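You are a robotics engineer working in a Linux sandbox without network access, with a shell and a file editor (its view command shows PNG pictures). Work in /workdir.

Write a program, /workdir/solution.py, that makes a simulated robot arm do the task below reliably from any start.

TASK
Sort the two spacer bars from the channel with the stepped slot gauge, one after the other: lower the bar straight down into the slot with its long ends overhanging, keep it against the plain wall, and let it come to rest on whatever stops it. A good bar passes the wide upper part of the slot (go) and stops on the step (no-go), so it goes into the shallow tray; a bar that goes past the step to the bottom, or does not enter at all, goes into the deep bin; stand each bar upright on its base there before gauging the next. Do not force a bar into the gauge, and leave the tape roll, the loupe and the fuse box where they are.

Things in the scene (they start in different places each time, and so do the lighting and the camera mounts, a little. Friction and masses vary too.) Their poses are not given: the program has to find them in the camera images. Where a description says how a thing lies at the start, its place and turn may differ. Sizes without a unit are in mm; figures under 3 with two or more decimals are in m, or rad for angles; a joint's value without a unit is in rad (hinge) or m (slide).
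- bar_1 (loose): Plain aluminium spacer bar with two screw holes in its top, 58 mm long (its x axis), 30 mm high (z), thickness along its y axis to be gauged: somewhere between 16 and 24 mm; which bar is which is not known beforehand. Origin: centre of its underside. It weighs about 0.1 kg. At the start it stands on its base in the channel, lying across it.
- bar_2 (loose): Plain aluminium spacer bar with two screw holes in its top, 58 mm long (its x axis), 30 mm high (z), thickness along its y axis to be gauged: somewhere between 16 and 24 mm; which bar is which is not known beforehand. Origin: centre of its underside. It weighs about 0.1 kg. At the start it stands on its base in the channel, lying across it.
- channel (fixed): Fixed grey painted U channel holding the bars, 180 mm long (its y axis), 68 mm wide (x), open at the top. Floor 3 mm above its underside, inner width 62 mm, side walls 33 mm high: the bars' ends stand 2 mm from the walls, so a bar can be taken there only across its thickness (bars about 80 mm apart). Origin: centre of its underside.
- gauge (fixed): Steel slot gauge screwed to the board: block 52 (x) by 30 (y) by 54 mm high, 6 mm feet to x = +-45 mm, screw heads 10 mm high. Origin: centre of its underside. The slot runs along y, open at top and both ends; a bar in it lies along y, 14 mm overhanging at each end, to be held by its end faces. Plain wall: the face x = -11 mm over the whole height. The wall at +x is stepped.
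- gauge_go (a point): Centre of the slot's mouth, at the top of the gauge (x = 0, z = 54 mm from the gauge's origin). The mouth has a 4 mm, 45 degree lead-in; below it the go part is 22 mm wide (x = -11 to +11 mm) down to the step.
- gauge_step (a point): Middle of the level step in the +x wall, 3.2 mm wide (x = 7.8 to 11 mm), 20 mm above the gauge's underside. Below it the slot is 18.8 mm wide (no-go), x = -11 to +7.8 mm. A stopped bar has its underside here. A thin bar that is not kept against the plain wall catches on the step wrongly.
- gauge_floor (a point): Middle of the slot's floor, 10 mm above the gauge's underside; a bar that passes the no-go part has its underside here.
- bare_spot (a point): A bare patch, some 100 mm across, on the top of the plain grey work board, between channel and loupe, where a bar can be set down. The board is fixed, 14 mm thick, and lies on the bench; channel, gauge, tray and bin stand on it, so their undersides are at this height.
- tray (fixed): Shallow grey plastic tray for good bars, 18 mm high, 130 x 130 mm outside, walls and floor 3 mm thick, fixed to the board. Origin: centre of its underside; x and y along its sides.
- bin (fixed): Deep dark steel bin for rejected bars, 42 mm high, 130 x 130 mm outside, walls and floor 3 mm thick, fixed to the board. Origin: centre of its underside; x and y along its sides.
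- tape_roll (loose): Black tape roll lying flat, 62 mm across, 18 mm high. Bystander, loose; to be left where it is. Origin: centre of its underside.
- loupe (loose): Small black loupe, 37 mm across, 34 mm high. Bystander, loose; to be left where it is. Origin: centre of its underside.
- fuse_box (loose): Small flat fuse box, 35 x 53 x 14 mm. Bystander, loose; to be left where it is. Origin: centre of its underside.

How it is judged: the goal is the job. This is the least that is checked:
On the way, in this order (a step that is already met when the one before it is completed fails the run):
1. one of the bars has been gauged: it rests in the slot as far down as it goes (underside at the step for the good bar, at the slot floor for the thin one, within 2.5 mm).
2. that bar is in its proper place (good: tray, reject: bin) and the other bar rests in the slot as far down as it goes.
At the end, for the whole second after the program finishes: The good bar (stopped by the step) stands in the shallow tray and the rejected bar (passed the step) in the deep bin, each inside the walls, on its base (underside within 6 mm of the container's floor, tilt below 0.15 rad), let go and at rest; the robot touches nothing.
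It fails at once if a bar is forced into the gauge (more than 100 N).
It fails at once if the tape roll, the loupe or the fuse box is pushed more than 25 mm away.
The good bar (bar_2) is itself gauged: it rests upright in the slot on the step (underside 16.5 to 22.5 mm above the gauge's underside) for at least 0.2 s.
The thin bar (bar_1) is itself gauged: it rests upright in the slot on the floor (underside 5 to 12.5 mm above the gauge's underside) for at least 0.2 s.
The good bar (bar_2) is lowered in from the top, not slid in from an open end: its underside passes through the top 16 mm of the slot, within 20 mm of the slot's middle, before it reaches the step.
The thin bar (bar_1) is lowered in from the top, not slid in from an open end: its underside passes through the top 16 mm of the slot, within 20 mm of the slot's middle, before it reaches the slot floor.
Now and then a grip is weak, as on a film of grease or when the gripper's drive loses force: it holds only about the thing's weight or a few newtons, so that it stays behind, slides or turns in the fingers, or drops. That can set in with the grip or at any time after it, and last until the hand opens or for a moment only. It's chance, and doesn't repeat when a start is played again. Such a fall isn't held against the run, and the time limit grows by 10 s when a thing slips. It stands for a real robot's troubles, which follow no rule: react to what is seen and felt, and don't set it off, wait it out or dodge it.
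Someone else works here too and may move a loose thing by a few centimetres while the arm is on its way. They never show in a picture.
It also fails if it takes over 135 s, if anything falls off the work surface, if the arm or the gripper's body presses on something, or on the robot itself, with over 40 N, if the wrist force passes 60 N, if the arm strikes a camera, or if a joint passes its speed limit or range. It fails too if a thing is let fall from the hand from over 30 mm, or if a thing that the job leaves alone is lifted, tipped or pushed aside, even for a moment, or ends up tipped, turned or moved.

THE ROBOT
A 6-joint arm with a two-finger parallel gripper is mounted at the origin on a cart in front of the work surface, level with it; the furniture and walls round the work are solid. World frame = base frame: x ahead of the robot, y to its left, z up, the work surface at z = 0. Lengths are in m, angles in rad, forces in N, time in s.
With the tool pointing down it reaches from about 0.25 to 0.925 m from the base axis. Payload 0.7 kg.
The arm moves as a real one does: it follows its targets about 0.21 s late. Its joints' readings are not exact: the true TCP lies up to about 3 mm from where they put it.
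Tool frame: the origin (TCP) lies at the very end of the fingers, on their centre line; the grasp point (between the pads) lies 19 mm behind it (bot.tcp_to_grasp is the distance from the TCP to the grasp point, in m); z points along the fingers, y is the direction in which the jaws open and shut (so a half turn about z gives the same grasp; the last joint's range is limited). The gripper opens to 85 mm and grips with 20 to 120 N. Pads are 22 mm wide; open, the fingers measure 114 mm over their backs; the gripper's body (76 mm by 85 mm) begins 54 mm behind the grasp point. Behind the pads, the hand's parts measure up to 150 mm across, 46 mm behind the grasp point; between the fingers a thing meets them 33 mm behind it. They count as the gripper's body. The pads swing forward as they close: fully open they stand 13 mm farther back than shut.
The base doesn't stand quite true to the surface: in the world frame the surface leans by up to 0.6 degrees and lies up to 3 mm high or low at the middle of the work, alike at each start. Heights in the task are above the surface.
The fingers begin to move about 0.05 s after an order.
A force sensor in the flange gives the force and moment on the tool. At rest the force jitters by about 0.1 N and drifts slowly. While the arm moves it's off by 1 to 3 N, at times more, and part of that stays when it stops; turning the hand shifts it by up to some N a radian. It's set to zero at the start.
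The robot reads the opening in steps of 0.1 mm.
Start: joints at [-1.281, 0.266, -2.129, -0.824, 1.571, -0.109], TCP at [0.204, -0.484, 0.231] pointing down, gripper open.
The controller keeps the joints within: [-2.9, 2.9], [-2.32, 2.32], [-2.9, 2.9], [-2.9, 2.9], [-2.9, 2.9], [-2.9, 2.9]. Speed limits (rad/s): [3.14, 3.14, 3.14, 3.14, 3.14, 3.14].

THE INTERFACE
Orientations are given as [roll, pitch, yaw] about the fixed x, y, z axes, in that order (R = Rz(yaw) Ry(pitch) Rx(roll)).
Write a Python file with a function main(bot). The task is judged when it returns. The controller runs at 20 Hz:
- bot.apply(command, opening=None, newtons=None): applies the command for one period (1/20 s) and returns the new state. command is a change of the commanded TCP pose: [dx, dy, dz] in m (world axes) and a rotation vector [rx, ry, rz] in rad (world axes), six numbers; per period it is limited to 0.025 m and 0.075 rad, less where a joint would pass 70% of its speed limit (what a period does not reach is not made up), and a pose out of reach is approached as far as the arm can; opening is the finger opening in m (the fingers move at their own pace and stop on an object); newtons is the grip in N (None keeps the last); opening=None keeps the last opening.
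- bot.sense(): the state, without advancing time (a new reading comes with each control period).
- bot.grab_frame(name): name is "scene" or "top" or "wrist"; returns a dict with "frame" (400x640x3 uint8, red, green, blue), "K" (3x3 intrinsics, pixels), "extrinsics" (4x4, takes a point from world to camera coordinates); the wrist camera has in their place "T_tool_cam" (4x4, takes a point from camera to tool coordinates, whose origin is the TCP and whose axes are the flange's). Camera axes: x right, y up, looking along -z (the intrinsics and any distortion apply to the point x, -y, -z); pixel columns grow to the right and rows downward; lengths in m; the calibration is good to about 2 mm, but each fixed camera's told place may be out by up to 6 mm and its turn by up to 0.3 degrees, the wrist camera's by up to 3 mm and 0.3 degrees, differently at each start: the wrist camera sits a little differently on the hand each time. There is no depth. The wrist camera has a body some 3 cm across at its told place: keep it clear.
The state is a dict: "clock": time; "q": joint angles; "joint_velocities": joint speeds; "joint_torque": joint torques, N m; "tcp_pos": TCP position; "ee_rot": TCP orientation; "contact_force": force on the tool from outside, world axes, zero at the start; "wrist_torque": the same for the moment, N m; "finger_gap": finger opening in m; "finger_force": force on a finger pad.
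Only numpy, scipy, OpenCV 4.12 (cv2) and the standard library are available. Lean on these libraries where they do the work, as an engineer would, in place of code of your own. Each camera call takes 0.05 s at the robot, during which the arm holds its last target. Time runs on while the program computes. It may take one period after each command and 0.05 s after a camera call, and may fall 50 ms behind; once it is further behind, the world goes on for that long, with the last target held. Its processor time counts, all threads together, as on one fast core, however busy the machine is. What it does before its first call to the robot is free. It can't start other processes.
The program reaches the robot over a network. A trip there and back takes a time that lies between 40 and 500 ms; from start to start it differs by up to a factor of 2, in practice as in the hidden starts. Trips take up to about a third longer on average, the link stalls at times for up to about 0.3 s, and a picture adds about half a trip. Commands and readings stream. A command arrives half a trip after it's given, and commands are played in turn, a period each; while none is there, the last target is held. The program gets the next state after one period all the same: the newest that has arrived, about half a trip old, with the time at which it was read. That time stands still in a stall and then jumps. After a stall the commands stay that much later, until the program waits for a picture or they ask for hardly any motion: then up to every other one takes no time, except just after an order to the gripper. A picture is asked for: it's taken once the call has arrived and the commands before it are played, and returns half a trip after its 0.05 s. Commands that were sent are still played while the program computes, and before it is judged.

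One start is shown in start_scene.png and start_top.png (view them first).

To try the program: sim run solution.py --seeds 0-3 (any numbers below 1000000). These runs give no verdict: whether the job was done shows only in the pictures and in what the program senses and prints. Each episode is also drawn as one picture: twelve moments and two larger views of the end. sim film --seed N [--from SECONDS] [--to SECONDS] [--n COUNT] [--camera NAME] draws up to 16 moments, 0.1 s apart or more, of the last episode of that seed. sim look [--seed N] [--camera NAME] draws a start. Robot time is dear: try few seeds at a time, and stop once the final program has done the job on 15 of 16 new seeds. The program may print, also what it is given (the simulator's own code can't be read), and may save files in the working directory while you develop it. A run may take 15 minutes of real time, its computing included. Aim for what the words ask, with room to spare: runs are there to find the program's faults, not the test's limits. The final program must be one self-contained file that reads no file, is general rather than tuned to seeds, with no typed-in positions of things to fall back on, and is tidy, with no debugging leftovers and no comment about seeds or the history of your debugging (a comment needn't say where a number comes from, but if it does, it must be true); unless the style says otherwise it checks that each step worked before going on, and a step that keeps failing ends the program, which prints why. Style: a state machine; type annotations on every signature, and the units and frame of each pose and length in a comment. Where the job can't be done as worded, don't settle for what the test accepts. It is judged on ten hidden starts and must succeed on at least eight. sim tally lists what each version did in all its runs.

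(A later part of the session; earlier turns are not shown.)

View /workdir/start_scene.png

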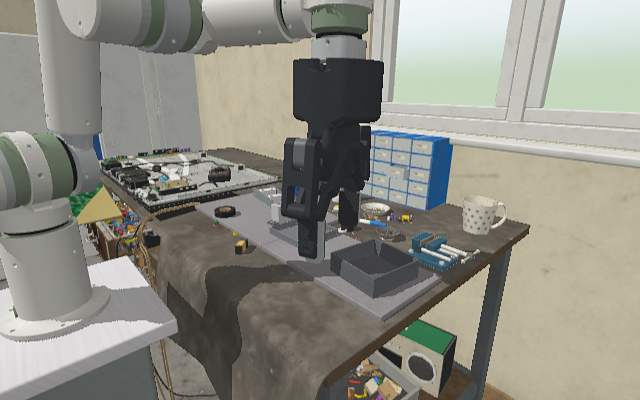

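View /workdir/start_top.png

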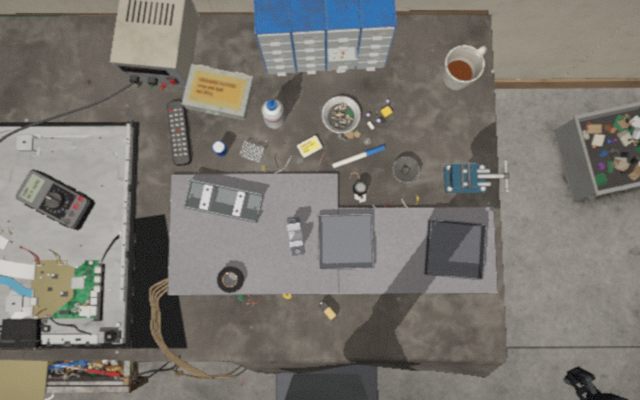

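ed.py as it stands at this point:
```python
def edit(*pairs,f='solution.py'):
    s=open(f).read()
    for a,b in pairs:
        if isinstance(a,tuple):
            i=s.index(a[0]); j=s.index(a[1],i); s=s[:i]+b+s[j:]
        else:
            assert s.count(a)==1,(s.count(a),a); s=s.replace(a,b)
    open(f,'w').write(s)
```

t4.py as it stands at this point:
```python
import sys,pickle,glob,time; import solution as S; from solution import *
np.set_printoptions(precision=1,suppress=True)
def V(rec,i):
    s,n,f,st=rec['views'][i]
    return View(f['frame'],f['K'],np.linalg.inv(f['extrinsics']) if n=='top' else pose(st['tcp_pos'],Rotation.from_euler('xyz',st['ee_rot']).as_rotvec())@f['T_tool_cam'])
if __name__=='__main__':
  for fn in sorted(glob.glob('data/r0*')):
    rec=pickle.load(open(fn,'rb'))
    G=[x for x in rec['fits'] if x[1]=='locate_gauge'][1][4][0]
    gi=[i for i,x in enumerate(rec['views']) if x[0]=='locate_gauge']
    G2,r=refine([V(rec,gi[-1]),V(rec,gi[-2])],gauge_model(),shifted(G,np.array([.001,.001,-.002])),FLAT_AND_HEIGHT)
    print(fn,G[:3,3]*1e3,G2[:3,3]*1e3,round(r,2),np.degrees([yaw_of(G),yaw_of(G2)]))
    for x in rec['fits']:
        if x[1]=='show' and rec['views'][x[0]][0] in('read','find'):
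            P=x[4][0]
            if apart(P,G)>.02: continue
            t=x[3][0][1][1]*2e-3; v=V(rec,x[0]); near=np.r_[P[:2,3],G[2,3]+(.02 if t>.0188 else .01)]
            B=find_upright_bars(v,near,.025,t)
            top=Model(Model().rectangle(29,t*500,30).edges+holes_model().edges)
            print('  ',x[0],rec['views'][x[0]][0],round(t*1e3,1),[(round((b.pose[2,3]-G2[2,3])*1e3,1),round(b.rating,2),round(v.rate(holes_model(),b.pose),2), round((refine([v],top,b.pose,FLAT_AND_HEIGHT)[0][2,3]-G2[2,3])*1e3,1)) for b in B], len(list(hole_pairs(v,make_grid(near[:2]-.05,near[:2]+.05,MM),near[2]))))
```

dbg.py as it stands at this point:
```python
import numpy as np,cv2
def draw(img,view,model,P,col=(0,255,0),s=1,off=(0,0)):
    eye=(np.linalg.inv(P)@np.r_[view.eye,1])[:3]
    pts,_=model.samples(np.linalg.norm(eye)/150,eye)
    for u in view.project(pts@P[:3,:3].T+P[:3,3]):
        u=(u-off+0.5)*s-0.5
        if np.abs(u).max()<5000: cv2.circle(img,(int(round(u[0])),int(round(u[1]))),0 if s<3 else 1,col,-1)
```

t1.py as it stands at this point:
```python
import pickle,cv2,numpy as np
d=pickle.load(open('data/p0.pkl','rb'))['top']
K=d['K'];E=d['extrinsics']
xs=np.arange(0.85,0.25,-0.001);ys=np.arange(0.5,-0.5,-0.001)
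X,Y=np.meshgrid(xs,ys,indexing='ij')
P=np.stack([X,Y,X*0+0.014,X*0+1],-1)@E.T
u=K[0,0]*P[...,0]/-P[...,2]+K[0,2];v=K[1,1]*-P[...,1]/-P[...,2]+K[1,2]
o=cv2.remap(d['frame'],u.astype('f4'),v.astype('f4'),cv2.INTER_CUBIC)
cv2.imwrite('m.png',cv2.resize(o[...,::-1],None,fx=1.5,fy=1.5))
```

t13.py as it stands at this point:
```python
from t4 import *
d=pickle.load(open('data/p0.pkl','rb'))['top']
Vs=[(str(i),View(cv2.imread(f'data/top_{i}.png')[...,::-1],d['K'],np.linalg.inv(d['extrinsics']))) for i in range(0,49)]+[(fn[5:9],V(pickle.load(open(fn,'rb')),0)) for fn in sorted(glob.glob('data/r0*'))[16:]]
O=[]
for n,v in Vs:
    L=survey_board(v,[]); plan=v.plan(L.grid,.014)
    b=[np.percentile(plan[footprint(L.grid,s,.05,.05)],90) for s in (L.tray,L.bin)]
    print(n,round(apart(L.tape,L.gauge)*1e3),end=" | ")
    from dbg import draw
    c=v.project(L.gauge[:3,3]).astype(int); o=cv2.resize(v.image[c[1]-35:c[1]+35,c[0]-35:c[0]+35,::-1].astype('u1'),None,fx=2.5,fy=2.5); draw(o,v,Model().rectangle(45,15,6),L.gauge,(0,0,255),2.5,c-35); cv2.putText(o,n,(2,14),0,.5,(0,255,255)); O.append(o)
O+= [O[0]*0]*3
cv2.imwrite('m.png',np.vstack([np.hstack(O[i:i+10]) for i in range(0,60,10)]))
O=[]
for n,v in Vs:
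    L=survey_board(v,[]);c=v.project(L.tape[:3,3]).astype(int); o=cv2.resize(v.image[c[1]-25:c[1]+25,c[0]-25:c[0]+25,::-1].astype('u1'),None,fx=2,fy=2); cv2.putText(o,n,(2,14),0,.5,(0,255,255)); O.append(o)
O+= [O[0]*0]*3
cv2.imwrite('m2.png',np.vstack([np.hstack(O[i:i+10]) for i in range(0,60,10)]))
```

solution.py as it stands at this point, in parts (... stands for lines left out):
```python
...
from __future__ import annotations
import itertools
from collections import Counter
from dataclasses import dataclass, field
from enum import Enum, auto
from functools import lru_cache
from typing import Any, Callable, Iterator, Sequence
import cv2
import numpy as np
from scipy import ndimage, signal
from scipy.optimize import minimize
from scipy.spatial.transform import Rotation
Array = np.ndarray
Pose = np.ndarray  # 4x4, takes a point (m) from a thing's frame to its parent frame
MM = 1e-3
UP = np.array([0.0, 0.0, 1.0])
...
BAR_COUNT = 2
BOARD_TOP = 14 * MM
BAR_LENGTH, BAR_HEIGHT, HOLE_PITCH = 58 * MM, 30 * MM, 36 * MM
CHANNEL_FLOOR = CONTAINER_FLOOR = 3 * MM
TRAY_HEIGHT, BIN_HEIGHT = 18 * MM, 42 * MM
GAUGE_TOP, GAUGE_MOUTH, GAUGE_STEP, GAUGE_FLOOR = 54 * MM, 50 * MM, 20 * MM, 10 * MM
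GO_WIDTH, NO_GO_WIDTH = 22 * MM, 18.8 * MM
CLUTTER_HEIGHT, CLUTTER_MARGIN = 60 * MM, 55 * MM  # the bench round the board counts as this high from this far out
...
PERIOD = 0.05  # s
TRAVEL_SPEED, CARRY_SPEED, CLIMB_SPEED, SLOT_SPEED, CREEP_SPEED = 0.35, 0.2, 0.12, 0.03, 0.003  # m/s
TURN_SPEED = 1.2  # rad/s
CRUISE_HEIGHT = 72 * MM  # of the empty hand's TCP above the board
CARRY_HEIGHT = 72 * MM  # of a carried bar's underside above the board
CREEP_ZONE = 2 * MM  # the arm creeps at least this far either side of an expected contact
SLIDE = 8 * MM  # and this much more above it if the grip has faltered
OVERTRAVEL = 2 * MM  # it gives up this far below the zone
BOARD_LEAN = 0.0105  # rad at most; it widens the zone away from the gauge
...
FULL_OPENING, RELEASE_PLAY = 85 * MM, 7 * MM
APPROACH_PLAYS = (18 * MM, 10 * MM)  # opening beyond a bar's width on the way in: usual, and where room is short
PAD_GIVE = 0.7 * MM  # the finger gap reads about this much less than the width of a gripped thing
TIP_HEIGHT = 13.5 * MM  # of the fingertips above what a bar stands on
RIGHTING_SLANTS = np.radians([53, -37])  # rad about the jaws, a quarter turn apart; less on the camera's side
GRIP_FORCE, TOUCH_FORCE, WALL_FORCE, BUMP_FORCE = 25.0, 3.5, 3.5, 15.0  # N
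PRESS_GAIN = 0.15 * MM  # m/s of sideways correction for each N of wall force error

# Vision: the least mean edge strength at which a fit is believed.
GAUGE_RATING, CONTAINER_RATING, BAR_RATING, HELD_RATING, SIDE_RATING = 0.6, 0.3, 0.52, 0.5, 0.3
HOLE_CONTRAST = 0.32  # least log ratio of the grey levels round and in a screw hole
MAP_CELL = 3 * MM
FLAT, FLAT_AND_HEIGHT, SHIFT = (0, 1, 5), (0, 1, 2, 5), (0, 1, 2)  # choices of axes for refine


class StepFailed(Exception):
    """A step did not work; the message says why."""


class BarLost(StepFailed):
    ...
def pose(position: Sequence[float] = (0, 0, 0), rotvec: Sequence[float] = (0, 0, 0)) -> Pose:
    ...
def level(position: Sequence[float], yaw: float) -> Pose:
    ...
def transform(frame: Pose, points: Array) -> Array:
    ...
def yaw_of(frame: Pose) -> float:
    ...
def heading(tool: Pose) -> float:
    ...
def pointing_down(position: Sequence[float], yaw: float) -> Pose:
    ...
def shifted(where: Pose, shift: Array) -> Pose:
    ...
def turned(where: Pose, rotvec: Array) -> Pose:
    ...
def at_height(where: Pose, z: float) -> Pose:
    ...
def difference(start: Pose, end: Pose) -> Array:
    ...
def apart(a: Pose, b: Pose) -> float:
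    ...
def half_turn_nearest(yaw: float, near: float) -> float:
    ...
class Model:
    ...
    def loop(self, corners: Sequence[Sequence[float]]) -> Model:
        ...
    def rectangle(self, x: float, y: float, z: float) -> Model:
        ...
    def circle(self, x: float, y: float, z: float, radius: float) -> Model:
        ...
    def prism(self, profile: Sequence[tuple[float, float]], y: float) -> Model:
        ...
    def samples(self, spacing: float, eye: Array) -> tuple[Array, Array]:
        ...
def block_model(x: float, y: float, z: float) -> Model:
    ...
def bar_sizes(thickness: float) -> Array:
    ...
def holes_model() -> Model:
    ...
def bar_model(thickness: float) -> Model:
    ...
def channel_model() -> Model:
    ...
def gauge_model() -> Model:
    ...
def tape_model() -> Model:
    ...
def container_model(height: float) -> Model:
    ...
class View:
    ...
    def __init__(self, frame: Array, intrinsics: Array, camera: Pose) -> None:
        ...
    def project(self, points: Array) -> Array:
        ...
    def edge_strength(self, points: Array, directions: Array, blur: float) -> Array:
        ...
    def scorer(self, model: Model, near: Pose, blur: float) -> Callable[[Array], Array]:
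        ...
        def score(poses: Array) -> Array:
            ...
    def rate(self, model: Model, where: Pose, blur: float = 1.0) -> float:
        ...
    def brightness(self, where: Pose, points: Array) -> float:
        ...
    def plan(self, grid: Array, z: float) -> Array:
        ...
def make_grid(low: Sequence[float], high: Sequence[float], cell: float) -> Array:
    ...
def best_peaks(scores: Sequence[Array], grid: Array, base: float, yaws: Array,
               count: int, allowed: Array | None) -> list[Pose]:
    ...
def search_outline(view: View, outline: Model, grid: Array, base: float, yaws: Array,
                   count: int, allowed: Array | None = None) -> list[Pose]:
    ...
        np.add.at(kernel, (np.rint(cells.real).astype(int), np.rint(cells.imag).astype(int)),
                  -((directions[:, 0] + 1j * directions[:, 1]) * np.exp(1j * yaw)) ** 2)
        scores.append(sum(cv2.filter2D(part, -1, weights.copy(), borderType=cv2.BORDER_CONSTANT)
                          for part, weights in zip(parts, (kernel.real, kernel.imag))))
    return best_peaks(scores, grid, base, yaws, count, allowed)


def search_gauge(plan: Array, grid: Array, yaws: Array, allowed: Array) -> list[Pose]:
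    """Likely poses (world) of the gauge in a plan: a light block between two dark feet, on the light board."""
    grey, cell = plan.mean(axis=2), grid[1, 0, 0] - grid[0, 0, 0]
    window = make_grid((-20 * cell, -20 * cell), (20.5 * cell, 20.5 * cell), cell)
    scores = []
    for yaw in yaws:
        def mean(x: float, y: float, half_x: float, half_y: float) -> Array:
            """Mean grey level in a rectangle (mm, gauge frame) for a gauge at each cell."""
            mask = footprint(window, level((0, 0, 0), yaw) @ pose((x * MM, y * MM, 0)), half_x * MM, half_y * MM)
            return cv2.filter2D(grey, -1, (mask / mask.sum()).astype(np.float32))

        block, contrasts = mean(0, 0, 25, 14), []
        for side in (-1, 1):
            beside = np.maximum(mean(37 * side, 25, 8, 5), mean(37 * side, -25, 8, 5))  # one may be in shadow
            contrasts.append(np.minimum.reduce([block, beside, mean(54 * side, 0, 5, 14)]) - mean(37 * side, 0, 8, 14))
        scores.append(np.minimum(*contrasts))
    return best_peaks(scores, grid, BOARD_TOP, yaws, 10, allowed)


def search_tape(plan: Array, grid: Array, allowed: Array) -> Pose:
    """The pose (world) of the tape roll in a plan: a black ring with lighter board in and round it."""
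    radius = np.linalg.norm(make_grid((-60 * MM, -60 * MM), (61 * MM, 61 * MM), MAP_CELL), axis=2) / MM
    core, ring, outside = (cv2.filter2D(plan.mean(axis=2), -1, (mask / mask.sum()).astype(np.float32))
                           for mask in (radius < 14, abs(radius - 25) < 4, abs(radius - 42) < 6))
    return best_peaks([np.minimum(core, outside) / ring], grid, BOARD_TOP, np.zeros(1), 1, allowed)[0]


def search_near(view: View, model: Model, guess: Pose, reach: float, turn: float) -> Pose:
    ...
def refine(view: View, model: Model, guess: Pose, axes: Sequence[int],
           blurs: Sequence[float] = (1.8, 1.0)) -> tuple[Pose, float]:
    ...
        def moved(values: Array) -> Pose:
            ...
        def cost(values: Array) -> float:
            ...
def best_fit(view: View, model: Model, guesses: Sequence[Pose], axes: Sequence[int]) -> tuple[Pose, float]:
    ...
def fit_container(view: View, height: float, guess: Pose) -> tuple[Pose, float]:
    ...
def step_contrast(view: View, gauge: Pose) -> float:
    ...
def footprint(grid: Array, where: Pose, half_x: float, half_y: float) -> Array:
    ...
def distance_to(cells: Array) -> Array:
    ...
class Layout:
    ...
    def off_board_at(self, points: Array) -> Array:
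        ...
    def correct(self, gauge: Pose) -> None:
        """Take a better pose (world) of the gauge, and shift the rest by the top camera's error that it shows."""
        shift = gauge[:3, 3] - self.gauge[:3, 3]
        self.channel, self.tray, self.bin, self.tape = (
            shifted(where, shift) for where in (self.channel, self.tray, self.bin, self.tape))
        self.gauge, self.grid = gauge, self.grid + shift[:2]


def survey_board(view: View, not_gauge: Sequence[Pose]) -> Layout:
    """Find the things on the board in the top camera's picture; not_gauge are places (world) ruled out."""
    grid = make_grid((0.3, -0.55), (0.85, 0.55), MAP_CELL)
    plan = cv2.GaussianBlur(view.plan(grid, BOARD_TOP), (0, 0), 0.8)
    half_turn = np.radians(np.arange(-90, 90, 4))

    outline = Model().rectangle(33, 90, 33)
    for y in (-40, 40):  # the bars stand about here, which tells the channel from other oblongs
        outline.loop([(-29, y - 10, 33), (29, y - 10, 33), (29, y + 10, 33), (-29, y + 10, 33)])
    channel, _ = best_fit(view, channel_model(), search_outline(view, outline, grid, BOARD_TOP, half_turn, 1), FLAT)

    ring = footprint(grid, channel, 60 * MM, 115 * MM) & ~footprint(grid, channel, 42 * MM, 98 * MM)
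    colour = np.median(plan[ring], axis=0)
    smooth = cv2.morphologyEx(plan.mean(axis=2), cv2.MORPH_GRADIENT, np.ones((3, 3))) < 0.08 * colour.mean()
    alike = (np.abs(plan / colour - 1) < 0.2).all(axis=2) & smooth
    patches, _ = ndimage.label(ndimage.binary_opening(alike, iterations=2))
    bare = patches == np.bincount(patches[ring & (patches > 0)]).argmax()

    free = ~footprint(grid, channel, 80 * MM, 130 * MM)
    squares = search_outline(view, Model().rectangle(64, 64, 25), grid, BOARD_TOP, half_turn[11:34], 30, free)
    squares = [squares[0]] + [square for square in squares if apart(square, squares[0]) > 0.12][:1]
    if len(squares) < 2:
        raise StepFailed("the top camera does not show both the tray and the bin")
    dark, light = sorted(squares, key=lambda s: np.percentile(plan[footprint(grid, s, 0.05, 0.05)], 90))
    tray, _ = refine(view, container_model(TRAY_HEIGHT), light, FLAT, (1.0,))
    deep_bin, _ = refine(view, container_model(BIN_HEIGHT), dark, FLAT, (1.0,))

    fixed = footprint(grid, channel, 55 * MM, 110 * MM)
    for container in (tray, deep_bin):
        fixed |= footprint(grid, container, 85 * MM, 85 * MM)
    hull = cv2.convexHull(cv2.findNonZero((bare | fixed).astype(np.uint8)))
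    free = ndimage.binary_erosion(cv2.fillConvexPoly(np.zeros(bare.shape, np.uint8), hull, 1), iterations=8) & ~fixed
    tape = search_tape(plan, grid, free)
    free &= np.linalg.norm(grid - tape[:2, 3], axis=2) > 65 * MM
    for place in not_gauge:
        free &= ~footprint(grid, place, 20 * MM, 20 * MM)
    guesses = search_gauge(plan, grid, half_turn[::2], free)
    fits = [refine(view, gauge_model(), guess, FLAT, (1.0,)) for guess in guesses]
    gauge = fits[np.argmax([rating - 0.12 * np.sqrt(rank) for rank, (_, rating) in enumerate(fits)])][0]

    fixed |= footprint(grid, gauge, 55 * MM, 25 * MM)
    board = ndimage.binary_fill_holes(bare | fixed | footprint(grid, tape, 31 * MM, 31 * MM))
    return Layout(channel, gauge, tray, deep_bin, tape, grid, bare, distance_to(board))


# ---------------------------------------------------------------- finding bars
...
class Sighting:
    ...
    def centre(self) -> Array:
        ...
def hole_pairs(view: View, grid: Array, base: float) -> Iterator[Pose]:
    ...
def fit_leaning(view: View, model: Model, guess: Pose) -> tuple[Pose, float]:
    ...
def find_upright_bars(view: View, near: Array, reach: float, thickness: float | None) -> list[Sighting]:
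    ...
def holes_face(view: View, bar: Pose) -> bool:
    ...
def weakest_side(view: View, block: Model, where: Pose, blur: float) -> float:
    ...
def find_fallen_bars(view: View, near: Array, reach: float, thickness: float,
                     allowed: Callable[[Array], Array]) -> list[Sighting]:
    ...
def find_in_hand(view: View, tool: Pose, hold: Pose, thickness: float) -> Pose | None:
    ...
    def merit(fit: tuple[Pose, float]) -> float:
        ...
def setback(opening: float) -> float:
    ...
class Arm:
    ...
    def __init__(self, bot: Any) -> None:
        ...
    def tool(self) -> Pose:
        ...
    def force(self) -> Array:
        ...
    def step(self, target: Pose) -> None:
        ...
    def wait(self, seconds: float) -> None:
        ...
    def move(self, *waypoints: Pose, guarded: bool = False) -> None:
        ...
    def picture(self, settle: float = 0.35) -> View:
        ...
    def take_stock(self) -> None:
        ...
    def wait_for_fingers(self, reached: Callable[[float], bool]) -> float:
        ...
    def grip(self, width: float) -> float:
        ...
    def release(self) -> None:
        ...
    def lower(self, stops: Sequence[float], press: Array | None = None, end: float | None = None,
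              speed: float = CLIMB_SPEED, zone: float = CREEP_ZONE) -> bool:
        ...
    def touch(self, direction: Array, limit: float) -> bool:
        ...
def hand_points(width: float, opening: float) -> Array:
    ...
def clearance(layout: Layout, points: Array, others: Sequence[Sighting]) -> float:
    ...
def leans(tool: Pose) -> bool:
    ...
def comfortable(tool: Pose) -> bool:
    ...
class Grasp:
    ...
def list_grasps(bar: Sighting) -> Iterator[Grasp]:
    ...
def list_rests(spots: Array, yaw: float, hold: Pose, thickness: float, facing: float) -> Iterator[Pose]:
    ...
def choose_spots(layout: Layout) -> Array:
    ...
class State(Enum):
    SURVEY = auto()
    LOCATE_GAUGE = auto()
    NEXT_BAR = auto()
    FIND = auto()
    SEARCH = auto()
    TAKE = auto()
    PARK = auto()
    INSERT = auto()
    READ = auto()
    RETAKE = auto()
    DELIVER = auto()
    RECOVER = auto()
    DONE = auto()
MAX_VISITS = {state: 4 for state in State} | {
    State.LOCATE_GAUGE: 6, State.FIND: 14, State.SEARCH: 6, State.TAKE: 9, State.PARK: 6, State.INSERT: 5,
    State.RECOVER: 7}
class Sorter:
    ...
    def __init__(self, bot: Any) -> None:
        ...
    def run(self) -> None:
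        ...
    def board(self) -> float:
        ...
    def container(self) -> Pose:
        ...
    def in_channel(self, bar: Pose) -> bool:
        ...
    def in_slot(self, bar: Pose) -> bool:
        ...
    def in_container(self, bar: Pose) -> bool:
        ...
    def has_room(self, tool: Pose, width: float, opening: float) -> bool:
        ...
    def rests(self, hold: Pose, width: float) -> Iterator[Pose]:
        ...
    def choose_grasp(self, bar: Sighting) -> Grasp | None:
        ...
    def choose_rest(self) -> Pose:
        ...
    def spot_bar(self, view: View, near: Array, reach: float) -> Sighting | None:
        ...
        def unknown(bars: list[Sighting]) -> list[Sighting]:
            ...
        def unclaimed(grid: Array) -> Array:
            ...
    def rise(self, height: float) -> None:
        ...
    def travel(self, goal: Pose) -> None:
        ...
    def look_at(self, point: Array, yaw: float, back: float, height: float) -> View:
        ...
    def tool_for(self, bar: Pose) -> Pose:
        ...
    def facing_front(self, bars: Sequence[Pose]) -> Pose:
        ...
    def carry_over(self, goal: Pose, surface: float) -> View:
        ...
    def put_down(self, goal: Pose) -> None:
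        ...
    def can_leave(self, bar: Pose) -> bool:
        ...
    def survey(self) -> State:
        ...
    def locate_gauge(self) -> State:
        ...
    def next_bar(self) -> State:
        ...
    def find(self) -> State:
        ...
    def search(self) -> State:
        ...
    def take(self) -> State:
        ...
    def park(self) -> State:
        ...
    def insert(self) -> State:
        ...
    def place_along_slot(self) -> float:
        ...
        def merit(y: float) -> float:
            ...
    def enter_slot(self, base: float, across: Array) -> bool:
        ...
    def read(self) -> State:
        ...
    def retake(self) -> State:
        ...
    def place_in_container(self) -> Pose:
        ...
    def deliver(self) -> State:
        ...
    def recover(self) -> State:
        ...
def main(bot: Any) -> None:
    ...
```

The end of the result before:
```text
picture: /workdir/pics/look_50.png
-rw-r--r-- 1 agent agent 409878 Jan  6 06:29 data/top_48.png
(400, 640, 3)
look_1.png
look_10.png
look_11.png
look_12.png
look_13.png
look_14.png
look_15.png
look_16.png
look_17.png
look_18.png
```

```bash
cd /workdir && for i in $(seq 49 110); do f=$(sim look --seed $i --camera top | awk '{print $2}'); cp $f data/top_$i.png; done; python3 -c "
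import cv2;print(cv2.imread('data/top_110.png').shape)"
python3 - <<'E'
from ed import edit
edit((("def search_gauge","def search_tape"),'''def search_gauge(view: View, cells: Array) -> list[Pose]:
    """Likely poses (world) of the gauge, whose middle is at one of the cells (m, world x and y)."""
    def grey(poses: Array, xs: Sequence[float], z: float) -> Array:
        """Log of the mean grey level on a patch (mm, gauge frame) for each pose (world)."""
        patch = np.array([(x, y, z) for x in xs for y in (-10, 0, 10)]) * MM
        pixels = view.project(patch @ poses[:, :3, :3].transpose(0, 2, 1) + poses[:, None, :3, 3])
        return np.log(cv2.remap(view.image, pixels, None, cv2.INTER_LINEAR).mean(axis=(1, 2)) + 12)

    fits = []
    for yaw in np.radians(np.arange(-88, 90, 8)):
        poses = np.repeat([level((0, 0, BOARD_TOP), yaw)], len(cells), axis=0)
        poses[:, :2, 3] = cells
        contrast = np.minimum(*(grey(poses, (18 * side, 23 * side), 54) - grey(poses, (32 * side, 42 * side), 6)
                                for side in (-1, 1)))
        edges = view.scorer(gauge_model(), poses[len(poses) // 2], 1.0)(poses)
        fits.append((poses, contrast, edges))
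    return [np.concatenate(x) for x in zip(*fits)]


'''),f='solution.py') if 0 else None
E
cat > t17.py <<'E'
from t4 import *
from dbg import draw
d=pickle.load(open('data/p0.pkl','rb'))['top']
Vs=[(str(i),View(cv2.imread(f'data/top_{i}.png')[...,::-1],d['K'],np.linalg.inv(d['extrinsics']))) for i in range(0,111)]+[(fn[5:9],V(pickle.load(open(fn,'rb')),0)) for fn in sorted(glob.glob('data/r0*'))[23:]]
def search(view,cells):
    def grey(poses, xs, z):
        patch = np.array([(x, y, z) for x in xs for y in (-10, 0, 10)]) * MM
        pixels = view.project(patch @ poses[:, :3, :3].transpose(0, 2, 1) + poses[:, None, :3, 3])
        return np.log(cv2.remap(view.image, pixels, None, cv2.INTER_LINEAR).mean(axis=(1, 2)) + 12)
    fits = []
    for yaw in np.radians(np.arange(-88, 90, 8)):
        poses = np.repeat([level((0, 0, BOARD_TOP), yaw)], len(cells), axis=0)
        poses[:, :2, 3] = cells
        contrast = np.minimum(*(grey(poses, (18 * side, 23 * side), 54) - grey(poses, (32 * side, 42 * side), 6) for side in (-1, 1)))
        edges = view.scorer(gauge_model(), poses[len(poses) // 2], 1.0)(poses)
        fits.append((poses, contrast, edges))
    return [np.concatenate(x) for x in zip(*fits)]
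O=[];R=[]
for n,v in Vs:
    L=survey_board(v,[]); g=L.grid
    fixed = footprint(g, L.channel, 55 * MM, 110 * MM)|footprint(g, L.tray, 85 * MM, 85 * MM)|footprint(g, L.bin, 85 * MM, 85 * MM)
    t=time.time()
    board=ndimage.binary_fill_holes(distance_to(L.bare|fixed)<30*MM); board=distance_to(~board)>50*MM
    al=board&~L.bare&~fixed&(np.linalg.norm(g-L.tape[:2,3],axis=2)>65*MM)
    P,c,e=search(v,g[al]); t=time.time()-t
    s=c+e; k=s.argmax(); far=np.linalg.norm(P[:,:2,3]-P[k,:2,3],axis=1)>.012
    G,r=refine(v,gauge_model(),P[k],FLAT,(1.0,))
    R.append((n,P,c,e,G))
    print(n,al.sum(),f'{t:.2f}s c{c[k]:.2f} e{e[k]:.2f} margin {s[k]-s[far].max():.2f} old {apart(G,L.gauge)*1e3:.0f} r{r:.2f}',end=' | ')
    cc=v.project(G[:3,3]).astype(int); o=cv2.resize(v.image[cc[1]-30:cc[1]+30,cc[0]-25:cc[0]+25,::-1].astype('u1'),None,fx=2.4,fy=2.4); draw(o,v,Model().rectangle(45,15,6),G,(0,0,255),2.4,cc-(25,30)); cv2.putText(o,n,(2,14),0,.5,(0,255,255)); O.append(o)
O+=[O[0]*0]*(-len(O)%15)
cv2.imwrite('m.png',np.vstack([np.hstack(O[i:i+15]) for i in range(0,len(O),15)]))
pickle.dump(R,open('g.pkl','wb'))
E
OMP_NUM_THREADS=1 python3 t17.py
```

View /workdir/m.png

```text
(400, 640, 3)
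0 815 0.58s c0.48 e0.52 margin 0.41 old 1 r0.69 | 1 806 0.56s c0.26 e0.53 margin 0.18 old 5 r0.67 | 2 785 0.54s c0.41 e0.56 margin 0.42 old 0 r0.68 | 3 455 0.34s c0.41 e0.56 margin 0.42 old 0 r0.65 | 4 543 0.37s c0.50 e0.45 margin 0.55 old 0 r0.66 | 5 349 0.27s c0.34 e0.60 margin 0.47 old 4 r0.81 | 6 472 0.33s c0.45 e0.50 margin 0.40 old 0 r0.65 | 7 465 0.35s c0.48 e0.65 margin 0.63 old 0 r0.78 | 8 496 0.35s c0.25 e0.78 margin 0.47 old 4 r0.87 | 9 346 0.28s c0.47 e0.42 margin 0.46 old 0 r0.55 | 10 888 0.59s c0.21 e0.53 margin 0.18 old 9 r0.68 | 11 1338 0.91s c0.40 e0.41 margin 0.15 old 4 r0.62 | 12 444 0.34s c0.41 e0.65 margin 0.52 old 4 r0.97 | 13 392 0.28s c0.45 e0.72 margin 0.75 old 0 r0.85 | 14 463 0.34s c0.48 e0.68 margin 0.39 old 6 r0.74 | 15 700 0.43s c0.39 e0.58 margin 0.49 old 0 r0.87 | 16 663 0.47s c0.34 e0.62 margin 0.52 old 4 r0.92 | 17 476 0.36s c0.49 e0.54 margin 0.54 old 5 r0.66 | 18 471 0.34s c0.46 e0.63 margin 0.67 old 0 r0.78 | 19 440 0.32s c0.44 e0.69 margin 0.61 old 1 r0.73 | 20 1037 0.67s c0.47 e0.55 margin 0.37 old 0 r0.71 | 21 541 0.37s c0.33 e0.27 margin 0.22 old 5 r0.64 | 22 508 0.36s c0.38 e0.58 margin 0.47 old 8 r0.73 | 23 205 0.19s c-0.01 e0.21 margin 0.02 old 150 r0.19 | 24 773 0.51s c0.53 e0.52 margin 0.55 old 0 r0.66 | 25 1140 0.80s c0.48 e0.52 margin 0.47 old 0 r0.63 | 26 711 0.45s c0.44 e0.61 margin 0.50 old 0 r0.85 | 27 519 0.35s c0.45 e0.61 margin 0.36 old 0 r0.74 | 28 510 0.35s c0.56 e0.44 margin 0.42 old 6 r0.66 | 29 438 0.29s c0.50 e0.52 margin 0.45 old 0 r0.79 | 30 856 0.56s c0.48 e0.48 margin 0.34 old 0 r0.65 | 31 726 0.45s c0.44 e0.42 margin 0.26 old 9 r0.57 | 32 465 0.34s c0.40 e0.47 margin 0.41 old 0 r0.76 | 33 1103 0.71s c0.31 e0.52 margin 0.39 old 9 r0.63 | 34 421 0.32s c0.44 e0.64 margin 0.46 old 0 r0.91 | 35 485 0.34s c0.44 e0.51 margin 0.46 old 6 r0.66 | 36 475 0.36s c0.28 e0.55 margin 0.46 old 7 r0.65 | 37 522 0.39s c0.45 e0.67 margin 0.50 old 0 r0.79 | 38 533 0.37s c0.36 e0.41 margin 0.22 old 0 r0.69 | 39 336 0.27s c0.52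 e0.54 margin 0.56 old 0 r0.74 | 40 541 0.40s c0.39 e0.45 margin 0.30 old 5 r0.81 | 41 484 0.35s c0.32 e0.55 margin 0.26 old 8 r0.74 | 42 507 0.35s c0.38 e0.39 margin 0.41 old 4 r0.46 | 43 794 0.52s c0.45 e0.57 margin 0.41 old 0 r0.96 | 44 748 0.51s c0.57 e0.46 margin 0.51 old 0 r0.59 | 45 646 0.45s c0.40 e0.35 margin 0.27 old 6 r0.45 | 46 399 0.31s c0.52 e0.58 margin 0.59 old 0 r0.71 | 47 499 0.34s c0.55 e0.60 margin 0.62 old 1 r0.71 | 48 477 0.37s c0.33 e0.53 margin 0.35 old 5 r0.58 | 49 469 0.35s c0.46 e0.48 margin 0.45 old 1 r0.72 | 50 594 0.40s c0.43 e0.54 margin 0.55 old 0 r0.77 | 51 530 0.37s c0.43 e0.66 margin 0.51 old 0 r0.77 | 52 1728 1.22s c0.45 e0.55 margin 0.37 old 5 r0.69 | 53 469 0.33s c0.40 e0.46 margin 0.37 old 0 r0.74 | 54 726 0.49s c0.23 e0.61 margin 0.35 old 5 r0.66 | 55 477 0.35s c0.42 e0.53 margin 0.47 old 0 r0.71 | 56 573 0.40s c0.41 e0.51 margin 0.38 old 0 r0.71 | 57 468 0.33s c0.51 e0.54 margin 0.63 old 1 r0.74 | 58 540 0.39s c0.29 e0.57 margin 0.29 old 4 r0.65 | 59 504 0.37s c0.41 e0.52 margin 0.36 old 0 r0.69 | 60 1054 0.67s c0.42 e0.44 margin 0.45 old 0 r0.64 | 61 501 0.40s c0.39 e0.71 margin 0.65 old 0 r0.80 | 62 802 0.56s c0.41 e0.68 margin 0.50 old 4 r0.74 | 63 392 0.30s c0.40 e0.57 margin 0.45 old 0 r0.70 | 64 454 0.33s c0.32 e0.64 margin 0.50 old 0 r0.73 | 65 849 0.58s c0.39 e0.48 margin 0.32 old 0 r0.76 | 66 556 0.41s c0.46 e0.62 margin 0.67 old 0 r0.79 | 67 689 0.46s c0.50 e0.59 margin 0.58 old 0 r0.69 | 68 604 0.40s c0.58 e0.58 margin 0.52 old 1 r0.81 | 69 474 0.31s c0.43 e0.51 margin 0.51 old 0 r0.67 | 70 881 0.54s c0.42 e0.41 margin 0.32 old 0 r0.50 | 71 450 0.31s c0.49 e0.82 margin 0.74 old 0 r0.85 | 72 819 0.54s c0.42 e0.38 margin 0.41 old 0 r0.54 | 73 339 0.27s c0.39 e0.42 margin 0.35 old 5 r0.54 | 74 664 0.48s c0.48 e0.54 margin 0.49 old 1 r0.70 | 75 874 0.58s c0.48 e0.80 margin 0.71 old 0 r0.84 | 76 1098 0.68s c0.51 e0.44 margin 0.46 old 2 r0.59 | 77 735 0.48s c0.45 e0.72 margin 0.45 old 5 r0.82 | 78 452 0.32s c0.36 e0.51 margin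 0.44 old 5 r0.62 | 79 351 0.26s c0.29 e0.57 margin 0.31 old 5 r0.65 | 80 594 0.43s c0.24 e0.72 margin 0.40 old 4 r0.78 | 81 474 0.33s c0.35 e0.54 margin 0.40 old 0 r0.73 | 82 452 0.29s c0.43 e0.53 margin 0.36 old 5 r0.80 | 83 476 0.35s c0.23 e0.59 margin 0.35 old 4 r0.69 | 84 706 0.50s c0.40 e0.72 margin 0.69 old 0 r0.82 | 85 535 0.41s c0.37 e0.38 margin 0.25 old 3 r0.66 | 86 912 0.63s c0.36 e0.51 margin 0.26 old 5 r0.71 | 87 1310 0.91s c0.47 e0.62 margin 0.55 old 0 r0.79 | 88 943 0.60s c0.46 e0.38 margin 0.34 old 5 r0.61 | 89 491 0.34s c0.41 e0.47 margin 0.31 old 4 r0.68 | 90 804 0.56s c0.52 e0.61 margin 0.67 old 0 r0.72 | 91 506 0.35s c0.41 e0.79 margin 0.51 old 0 r0.93 | 92 530 0.35s c0.40 e0.55 margin 0.35 old 0 r0.78 | 93 450 0.33s c0.37 e0.48 margin 0.44 old 0 r0.71 | 94 1342 0.92s c0.56 e0.52 margin 0.51 old 6 r0.63 | 95 493 0.36s c0.46 e0.82 margin 0.68 old 0 r0.88 | 96 527 0.38s c0.19 e0.43 margin 0.14 old 56 r0.52 | 97 909 0.55s c0.40 e0.30 margin 0.20 old 4 r0.38 | 98 316 0.23s c0.42 e0.50 margin 0.57 old 0 r0.84 | 99 443 0.31s c0.24 e0.70 margin 0.48 old 4 r0.84 | 100 483 0.32s c0.20 e0.55 margin 0.24 old 196 r0.63 | 101 516 0.41s c0.22 e0.77 margin 0.34 old 4 r0.88 | 102 536 0.37s c0.36 e0.36 margin 0.22 old 6 r0.60 | 103 520 0.39s c0.44 e0.54 margin 0.39 old 0 r0.90 | 104 846 0.59s c0.43 e0.66 margin 0.61 old 0 r0.75 | 105 469 0.35s c0.40 e0.65 margin 0.62 old 5 r0.89 | 106 1126 0.85s c0.56 e0.65 margin 0.48 old 0 r0.78 | 107 900 0.58s c0.45 e0.50 margin 0.47 old 1 r0.49 | 108 557 0.42s c0.47 e0.72 margin 0.64 old 0 r0.87 | 109 520 0.37s c0.45 e0.60 margin 0.46 old 0 r0.87 | 110 901 0.59s c0.48 e0.43 margin 0.40 old 0 r0.69 | r023 868 0.57s c0.44 e0.68 margin 0.62 old 5 r0.86 | r024 1154 0.84s c0.41 e0.31 margin 0.24 old 12 r0.68 | r025 481 0.34s c0.35 e0.58 margin 0.48 old 0 r0.74 | r026 529 0.37s c0.32 e0.48 margin 0.37 old 7 r0.56 | r027 469 0.34s c0.26 e0.63 margin 0.21 old 4 r0.66 | r028 485 0.36s c0.51 e0.49 margin 0.41 old 0 r0.71 | r029 1068 0.69s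 c0.48 e0.48 margin 0.49 old 3 r0.69 | r030 876 0.55s c0.41 e0.40 margin 0.16 old 39 r0.48 |
```

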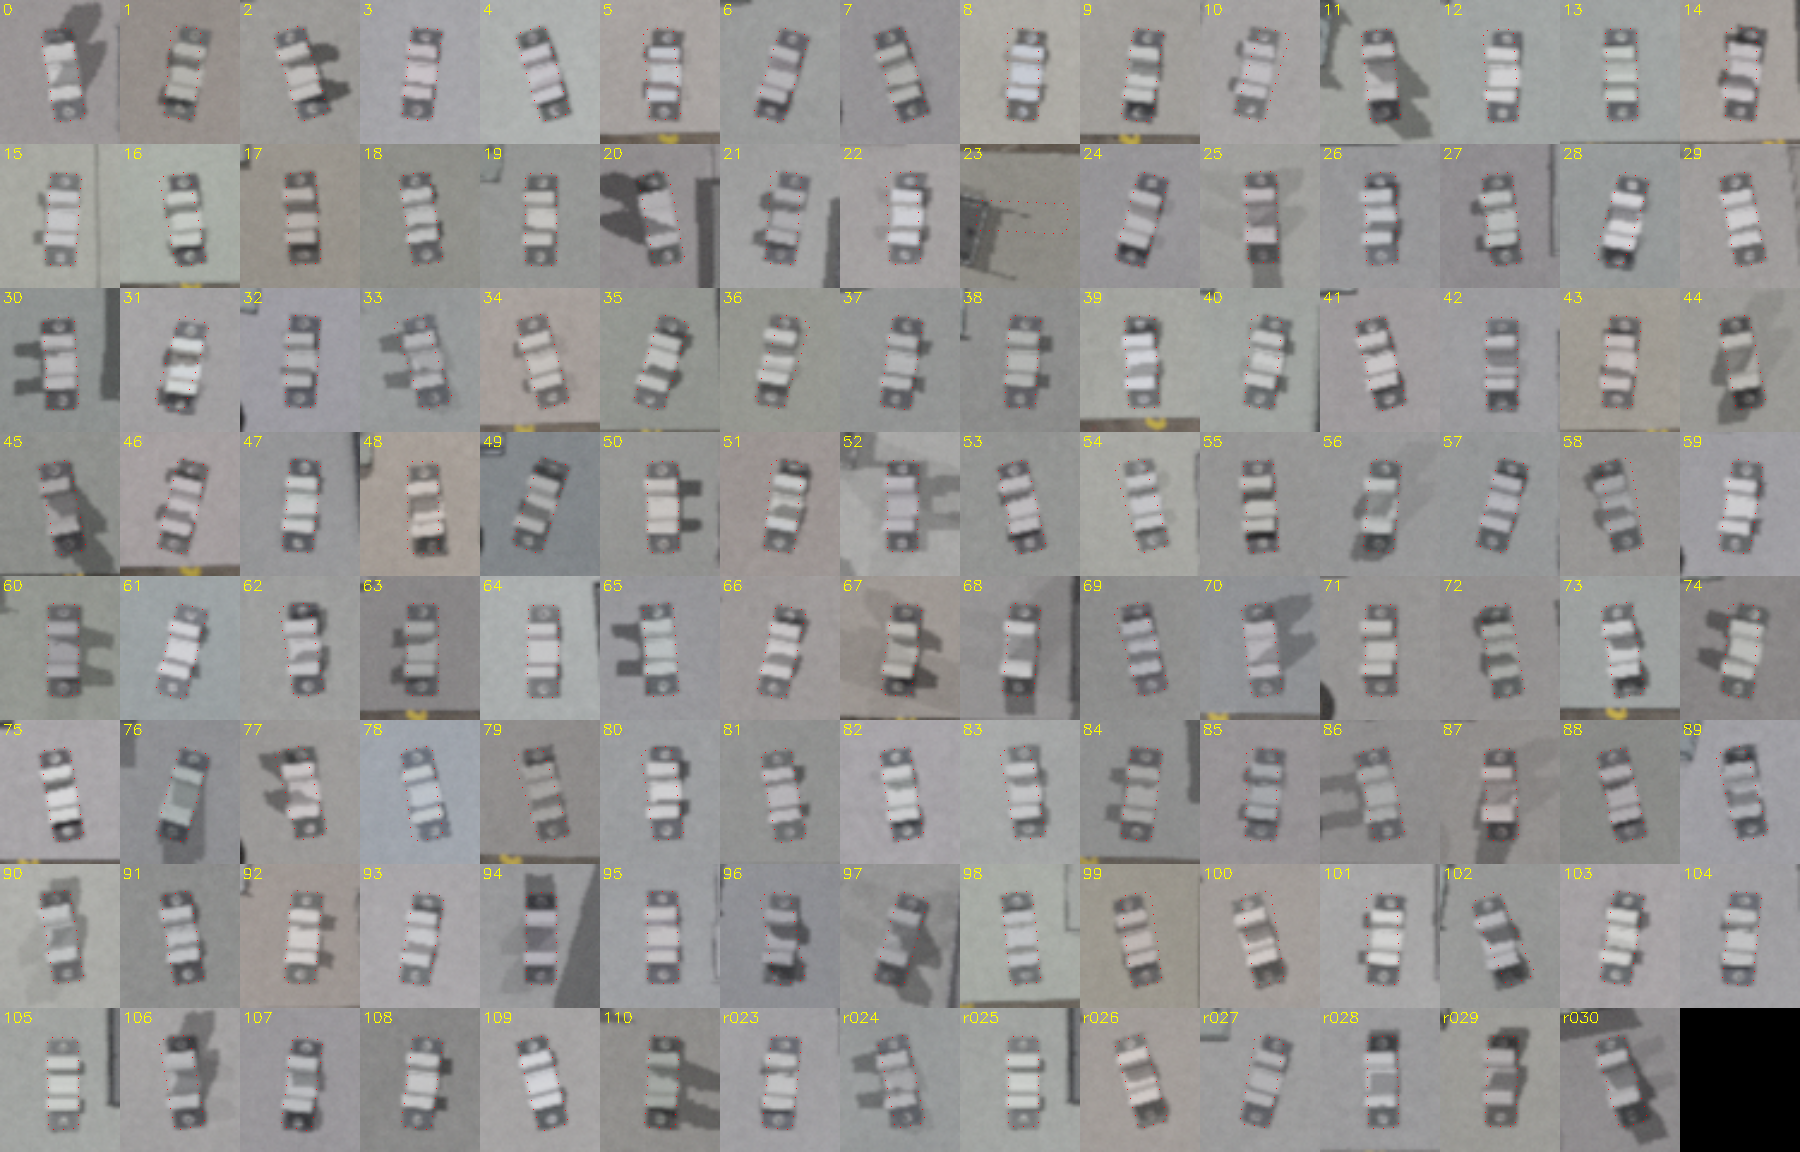

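```bash
cd /workdir && cp solution.py old_sol.py && python3 - <<'E'
from ed import edit
edit((("def search_gauge","def search_tape"),'''def search_gauge(view: View, cells: Array) -> Pose:
    """The pose (world) of the gauge, light jaws between dark feet, at one of the cells (m, world x and y)."""
    def grey(poses: Array, xs: Sequence[float], z: float) -> Array:
        """Log of the mean grey level of a patch (mm, gauge frame) for each pose (world)."""
        patch = np.array([(x, y, z) for x in xs for y in (-10, 0, 10)]) * MM
        pixels = view.project(patch @ poses[:, :3, :3].transpose(0, 2, 1) + poses[:, None, :3, 3])
        return np.log(cv2.remap(view.image, pixels, None, cv2.INTER_LINEAR).mean(axis=(1, 2)) + 12)

    model, fits = gauge_model(), []
    for yaw in np.radians(np.arange(-88, 90, 8)):
        poses = np.repeat([level((0, 0, BOARD_TOP), yaw)], len(cells), axis=0)
        poses[:, :2, 3] = cells
        contrast = np.minimum(*(grey(poses, (18 * side, 23 * side), 54) - grey(poses, (32 * side, 42 * side), 6)
                                for side in (-1, 1)))
        likely = np.argsort(-contrast)[:150]
        merit = contrast[likely] + view.scorer(model, poses[likely[0]], 1.0)(poses[likely])
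        fits.append((merit.max(), poses[likely[merit.argmax()]]))
    return refine(view, model, max(fits, key=lambda fit: fit[0])[1], FLAT, (1.0,))[0]


'''),
(('''    free &= np.linalg.norm(grid - tape''','''    fixed |= footprint(grid, gauge, 55'''),'''    free &= ~bare & (np.linalg.norm(grid - tape[:2, 3], axis=2) > 65 * MM)
    for place in not_gauge:
        free &= ~footprint(grid, place, 20 * MM, 20 * MM)
    if not free.any():
        raise StepFailed("the top camera does not show the gauge")
    gauge = search_gauge(view, grid[free])

'''),
('''        shift = gauge[:3, 3] - self.gauge[:3, 3]
''','''        shift = gauge[:3, 3] - self.gauge[:3, 3]
        if apart(gauge, self.gauge) > TOP_CAMERA_ERROR:  # then the gauge's rough fit was at fault, not the camera
            shift[:2] = 0
'''),
('HOLE_CONTRAST = 0.32 ','HOLE_CONTRAST = 0.2 '),
('MAP_CELL = 3 * MM\n','MAP_CELL = 3 * MM\nTOP_CAMERA_ERROR = 15 * MM  # the most by which it can misplace a thing\n'),
('''    channel, _ = best_fit(view, channel_model(), search_outline(view, outline, grid, BOARD_TOP, half_turn, 1), FLAT)
''','''    channel, _ = best_fit(view, channel_model(), search_outline(view, outline, grid, BOARD_TOP, half_turn, 1), FLAT)
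'''))
E
cat > t18.py <<'E'
from t4 import *
from dbg import draw
d=pickle.load(open('data/p0.pkl','rb'))['top']
Vs=[(str(i),View(cv2.imread(f'data/top_{i}.png')[...,::-1],d['K'],np.linalg.inv(d['extrinsics']))) for i in range(0,111)]+[(fn[5:9],V(pickle.load(open(fn,'rb')),0)) for fn in sorted(glob.glob('data/r0*'))[23:]]
G={r[0]:r[4] for r in pickle.load(open('g.pkl','rb'))}; T=[];O=[]
for n,v in Vs:
    t=time.time(); L=survey_board(v,[]); T.append(time.time()-t); plan=v.plan(L.grid,.014)
    b=[np.percentile(plan[footprint(L.grid,s,.05,.05)],90) for s in (L.tray,L.bin)]
    sp=choose_spots(L)
    if apart(L.gauge,G[n])>.004 or b[0]/b[1]<1.25 or len(sp)<3: print(n,round(apart(L.gauge,G[n])*1e3),round(b[0]/b[1],2),len(sp))
    o=v.image[...,::-1].astype('u1').copy()
    for P,m,c in ((L.channel,Model().rectangle(34,90,33),(255,0,0)),(L.tray,Model().rectangle(65,65,18),(0,255,0)),(L.bin,Model().rectangle(65,65,42),(0,0,255)),(L.gauge,Model().rectangle(45,15,6),(255,0,255))):
        pts=v.project(transform(P,np.array([e[0] for e in m.edges])*MM)); cv2.polylines(o,[pts.astype('i4')],True,c,1)
    cv2.circle(o,tuple(v.project(sp[0]).astype(int)),4,(0,255,255),-1);cv2.circle(o,tuple(v.project(L.tape[:3,3]).astype(int)),3,(255,255,0),-1)
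    o=cv2.resize(o[150:310,130:550],None,fx=.66,fy=.66,interpolation=cv2.INTER_AREA); cv2.putText(o,n,(200,14),0,.5,(0,255,255)); O.append(o)
print(np.mean(T),max(T)); O=O[23:24]+O[49:]; O+=[O[0]*0]*(-len(O)%6)
cv2.imwrite('m.png',np.vstack([np.hstack(O[i:i+6]) for i in range(0,len(O),6)]))
E
cat > t19.py <<'E'
from t4 import *
import old_sol
n=0;T=[]
for fn in sorted(glob.glob('data/r0*')):
    rec=pickle.load(open(fn,'rb'))
    for i,(s,nm,f,st) in enumerate(rec['views']):
        if s not in('read','find','search'): continue
        v=V(rec,i); F=[x for x in rec['fits'] if x[0]==i and x[1]=='show']
        if F: P=F[0][4][0]; near=np.r_[P[:2,3],P[2,3] if P[2,2]>.9 else .014]; t=F[0][3][0][1][1]*2e-3
        else: near=np.r_[st['tcp_pos'][:2],.014]; t=.02
        A=old_sol.find_upright_bars(v,near,.12,t); t0=time.time(); B=find_upright_bars(v,near,.12,t); T.append(time.time()-t0); n+=1
        if len(A)!=len(B) or any(min(np.linalg.norm((a.pose-b.pose)[:3,3]) for b in B)>.0025 for a in A):
            print(fn[5:9],i,s,[(b.pose[:3,3]*1e3,round(v.rate(bar_model(t),b.pose),2)) for b in A],'->',[(b.pose[:3,3]*1e3,round(v.rate(bar_model(t),b.pose),2)) for b in B])
print(n,np.mean(T),max(T))
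E
export OMP_NUM_THREADS=1; python3 t18.py > o18 & python3 t19.py; wait; cat o18
```

View /workdir/m.png

```text
r009 11 find [] -> [(array([635.9,  26.1, -13.3]), 0.88)]
r028 4 find [(array([641.9, 288.3,  20.3]), 1.27), (array([636.4, 204.1,  16.8]), 1.53)] -> [(array([641.1, 289.7,  18.1]), 1.26), (array([636.3, 204.1,  16.7]), 1.53)]
r030 6 find [(array([596.4, 252.7,  14.8]), 1.3)] -> [(array([596.4, 252.6,  14.9]), 1.3), (array([609.4, 170.8,  18.1]), 1.41)]
r030 7 find [(array([596. , 251.2,  17. ]), 1.77)] -> [(array([596. , 251.2,  17. ]), 1.77), (array([609.2, 169. ,  20.6]), 0.87)]
r030 8 find [(array([609. , 171.5,  16.8]), 1.7)] -> [(array([609. , 171.4,  16.7]), 1.7), (array([595.6, 251.7,  16.1]), 1.08)]
r030 9 find [(array([596.2, 249.5,  17.8]), 1.77)] -> [(array([596.2, 249.4,  17.9]), 1.77), (array([609.4, 167.6,  20.6]), 0.83)]
r030 10 find [(array([608.9, 171.2,  17.4]), 1.34)] -> [(array([608.9, 171.1,  17.5]), 1.34), (array([595.5, 251.3,  16.8]), 1.36)]
r030 11 find [(array([608.5, 171.3,  15. ]), 1.56)] -> [(array([608.5, 171.3,  14.9]), 1.56), (array([595.1, 251.5,  13.9]), 1.1)]
r030 12 find [(array([596.2, 249.8,  17.5]), 1.77)] -> [(array([596.2, 249.9,  17.4]), 1.77), (array([609.4, 167.9,  20. ]), 0.86)]
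r030 14 find [(array([608.6, 171.4,  15.2]), 1.43)] -> [(array([608.6, 171.4,  15.2]), 1.43), (array([595.2, 251.6,  14. ]), 1.07)]
r030 15 find [(array([596.2, 249.8,  17.5]), 1.76)] -> [(array([596.2, 249.5,  17.9]), 1.76), (array([609.5, 168. ,  19.9]), 0.86)]
r030 17 find [(array([608.7, 171.2,  15.4]), 1.4)] -> [(array([608.8, 171.2,  15.3]), 1.39), (array([595.3, 251.4,  14.6]), 1.07)]
r030 18 find [(array([596.2, 250.2,  17.3]), 1.77)] -> [(array([596.1, 250.2,  17.3]), 1.76), (array([609.3, 169.9,  19. ]), 0.83)]
283 0.05294738641476041 0.2767322063446045
14 7 1.6 16
23 150 1.57 16
33 0 1.22 16
54 5 1.41 16
96 4 1.23 16
100 0 1.24 16
r024 0 1.22 16
r026 0 1.24 16
0.7965226413822976 0.9291558265686035
```

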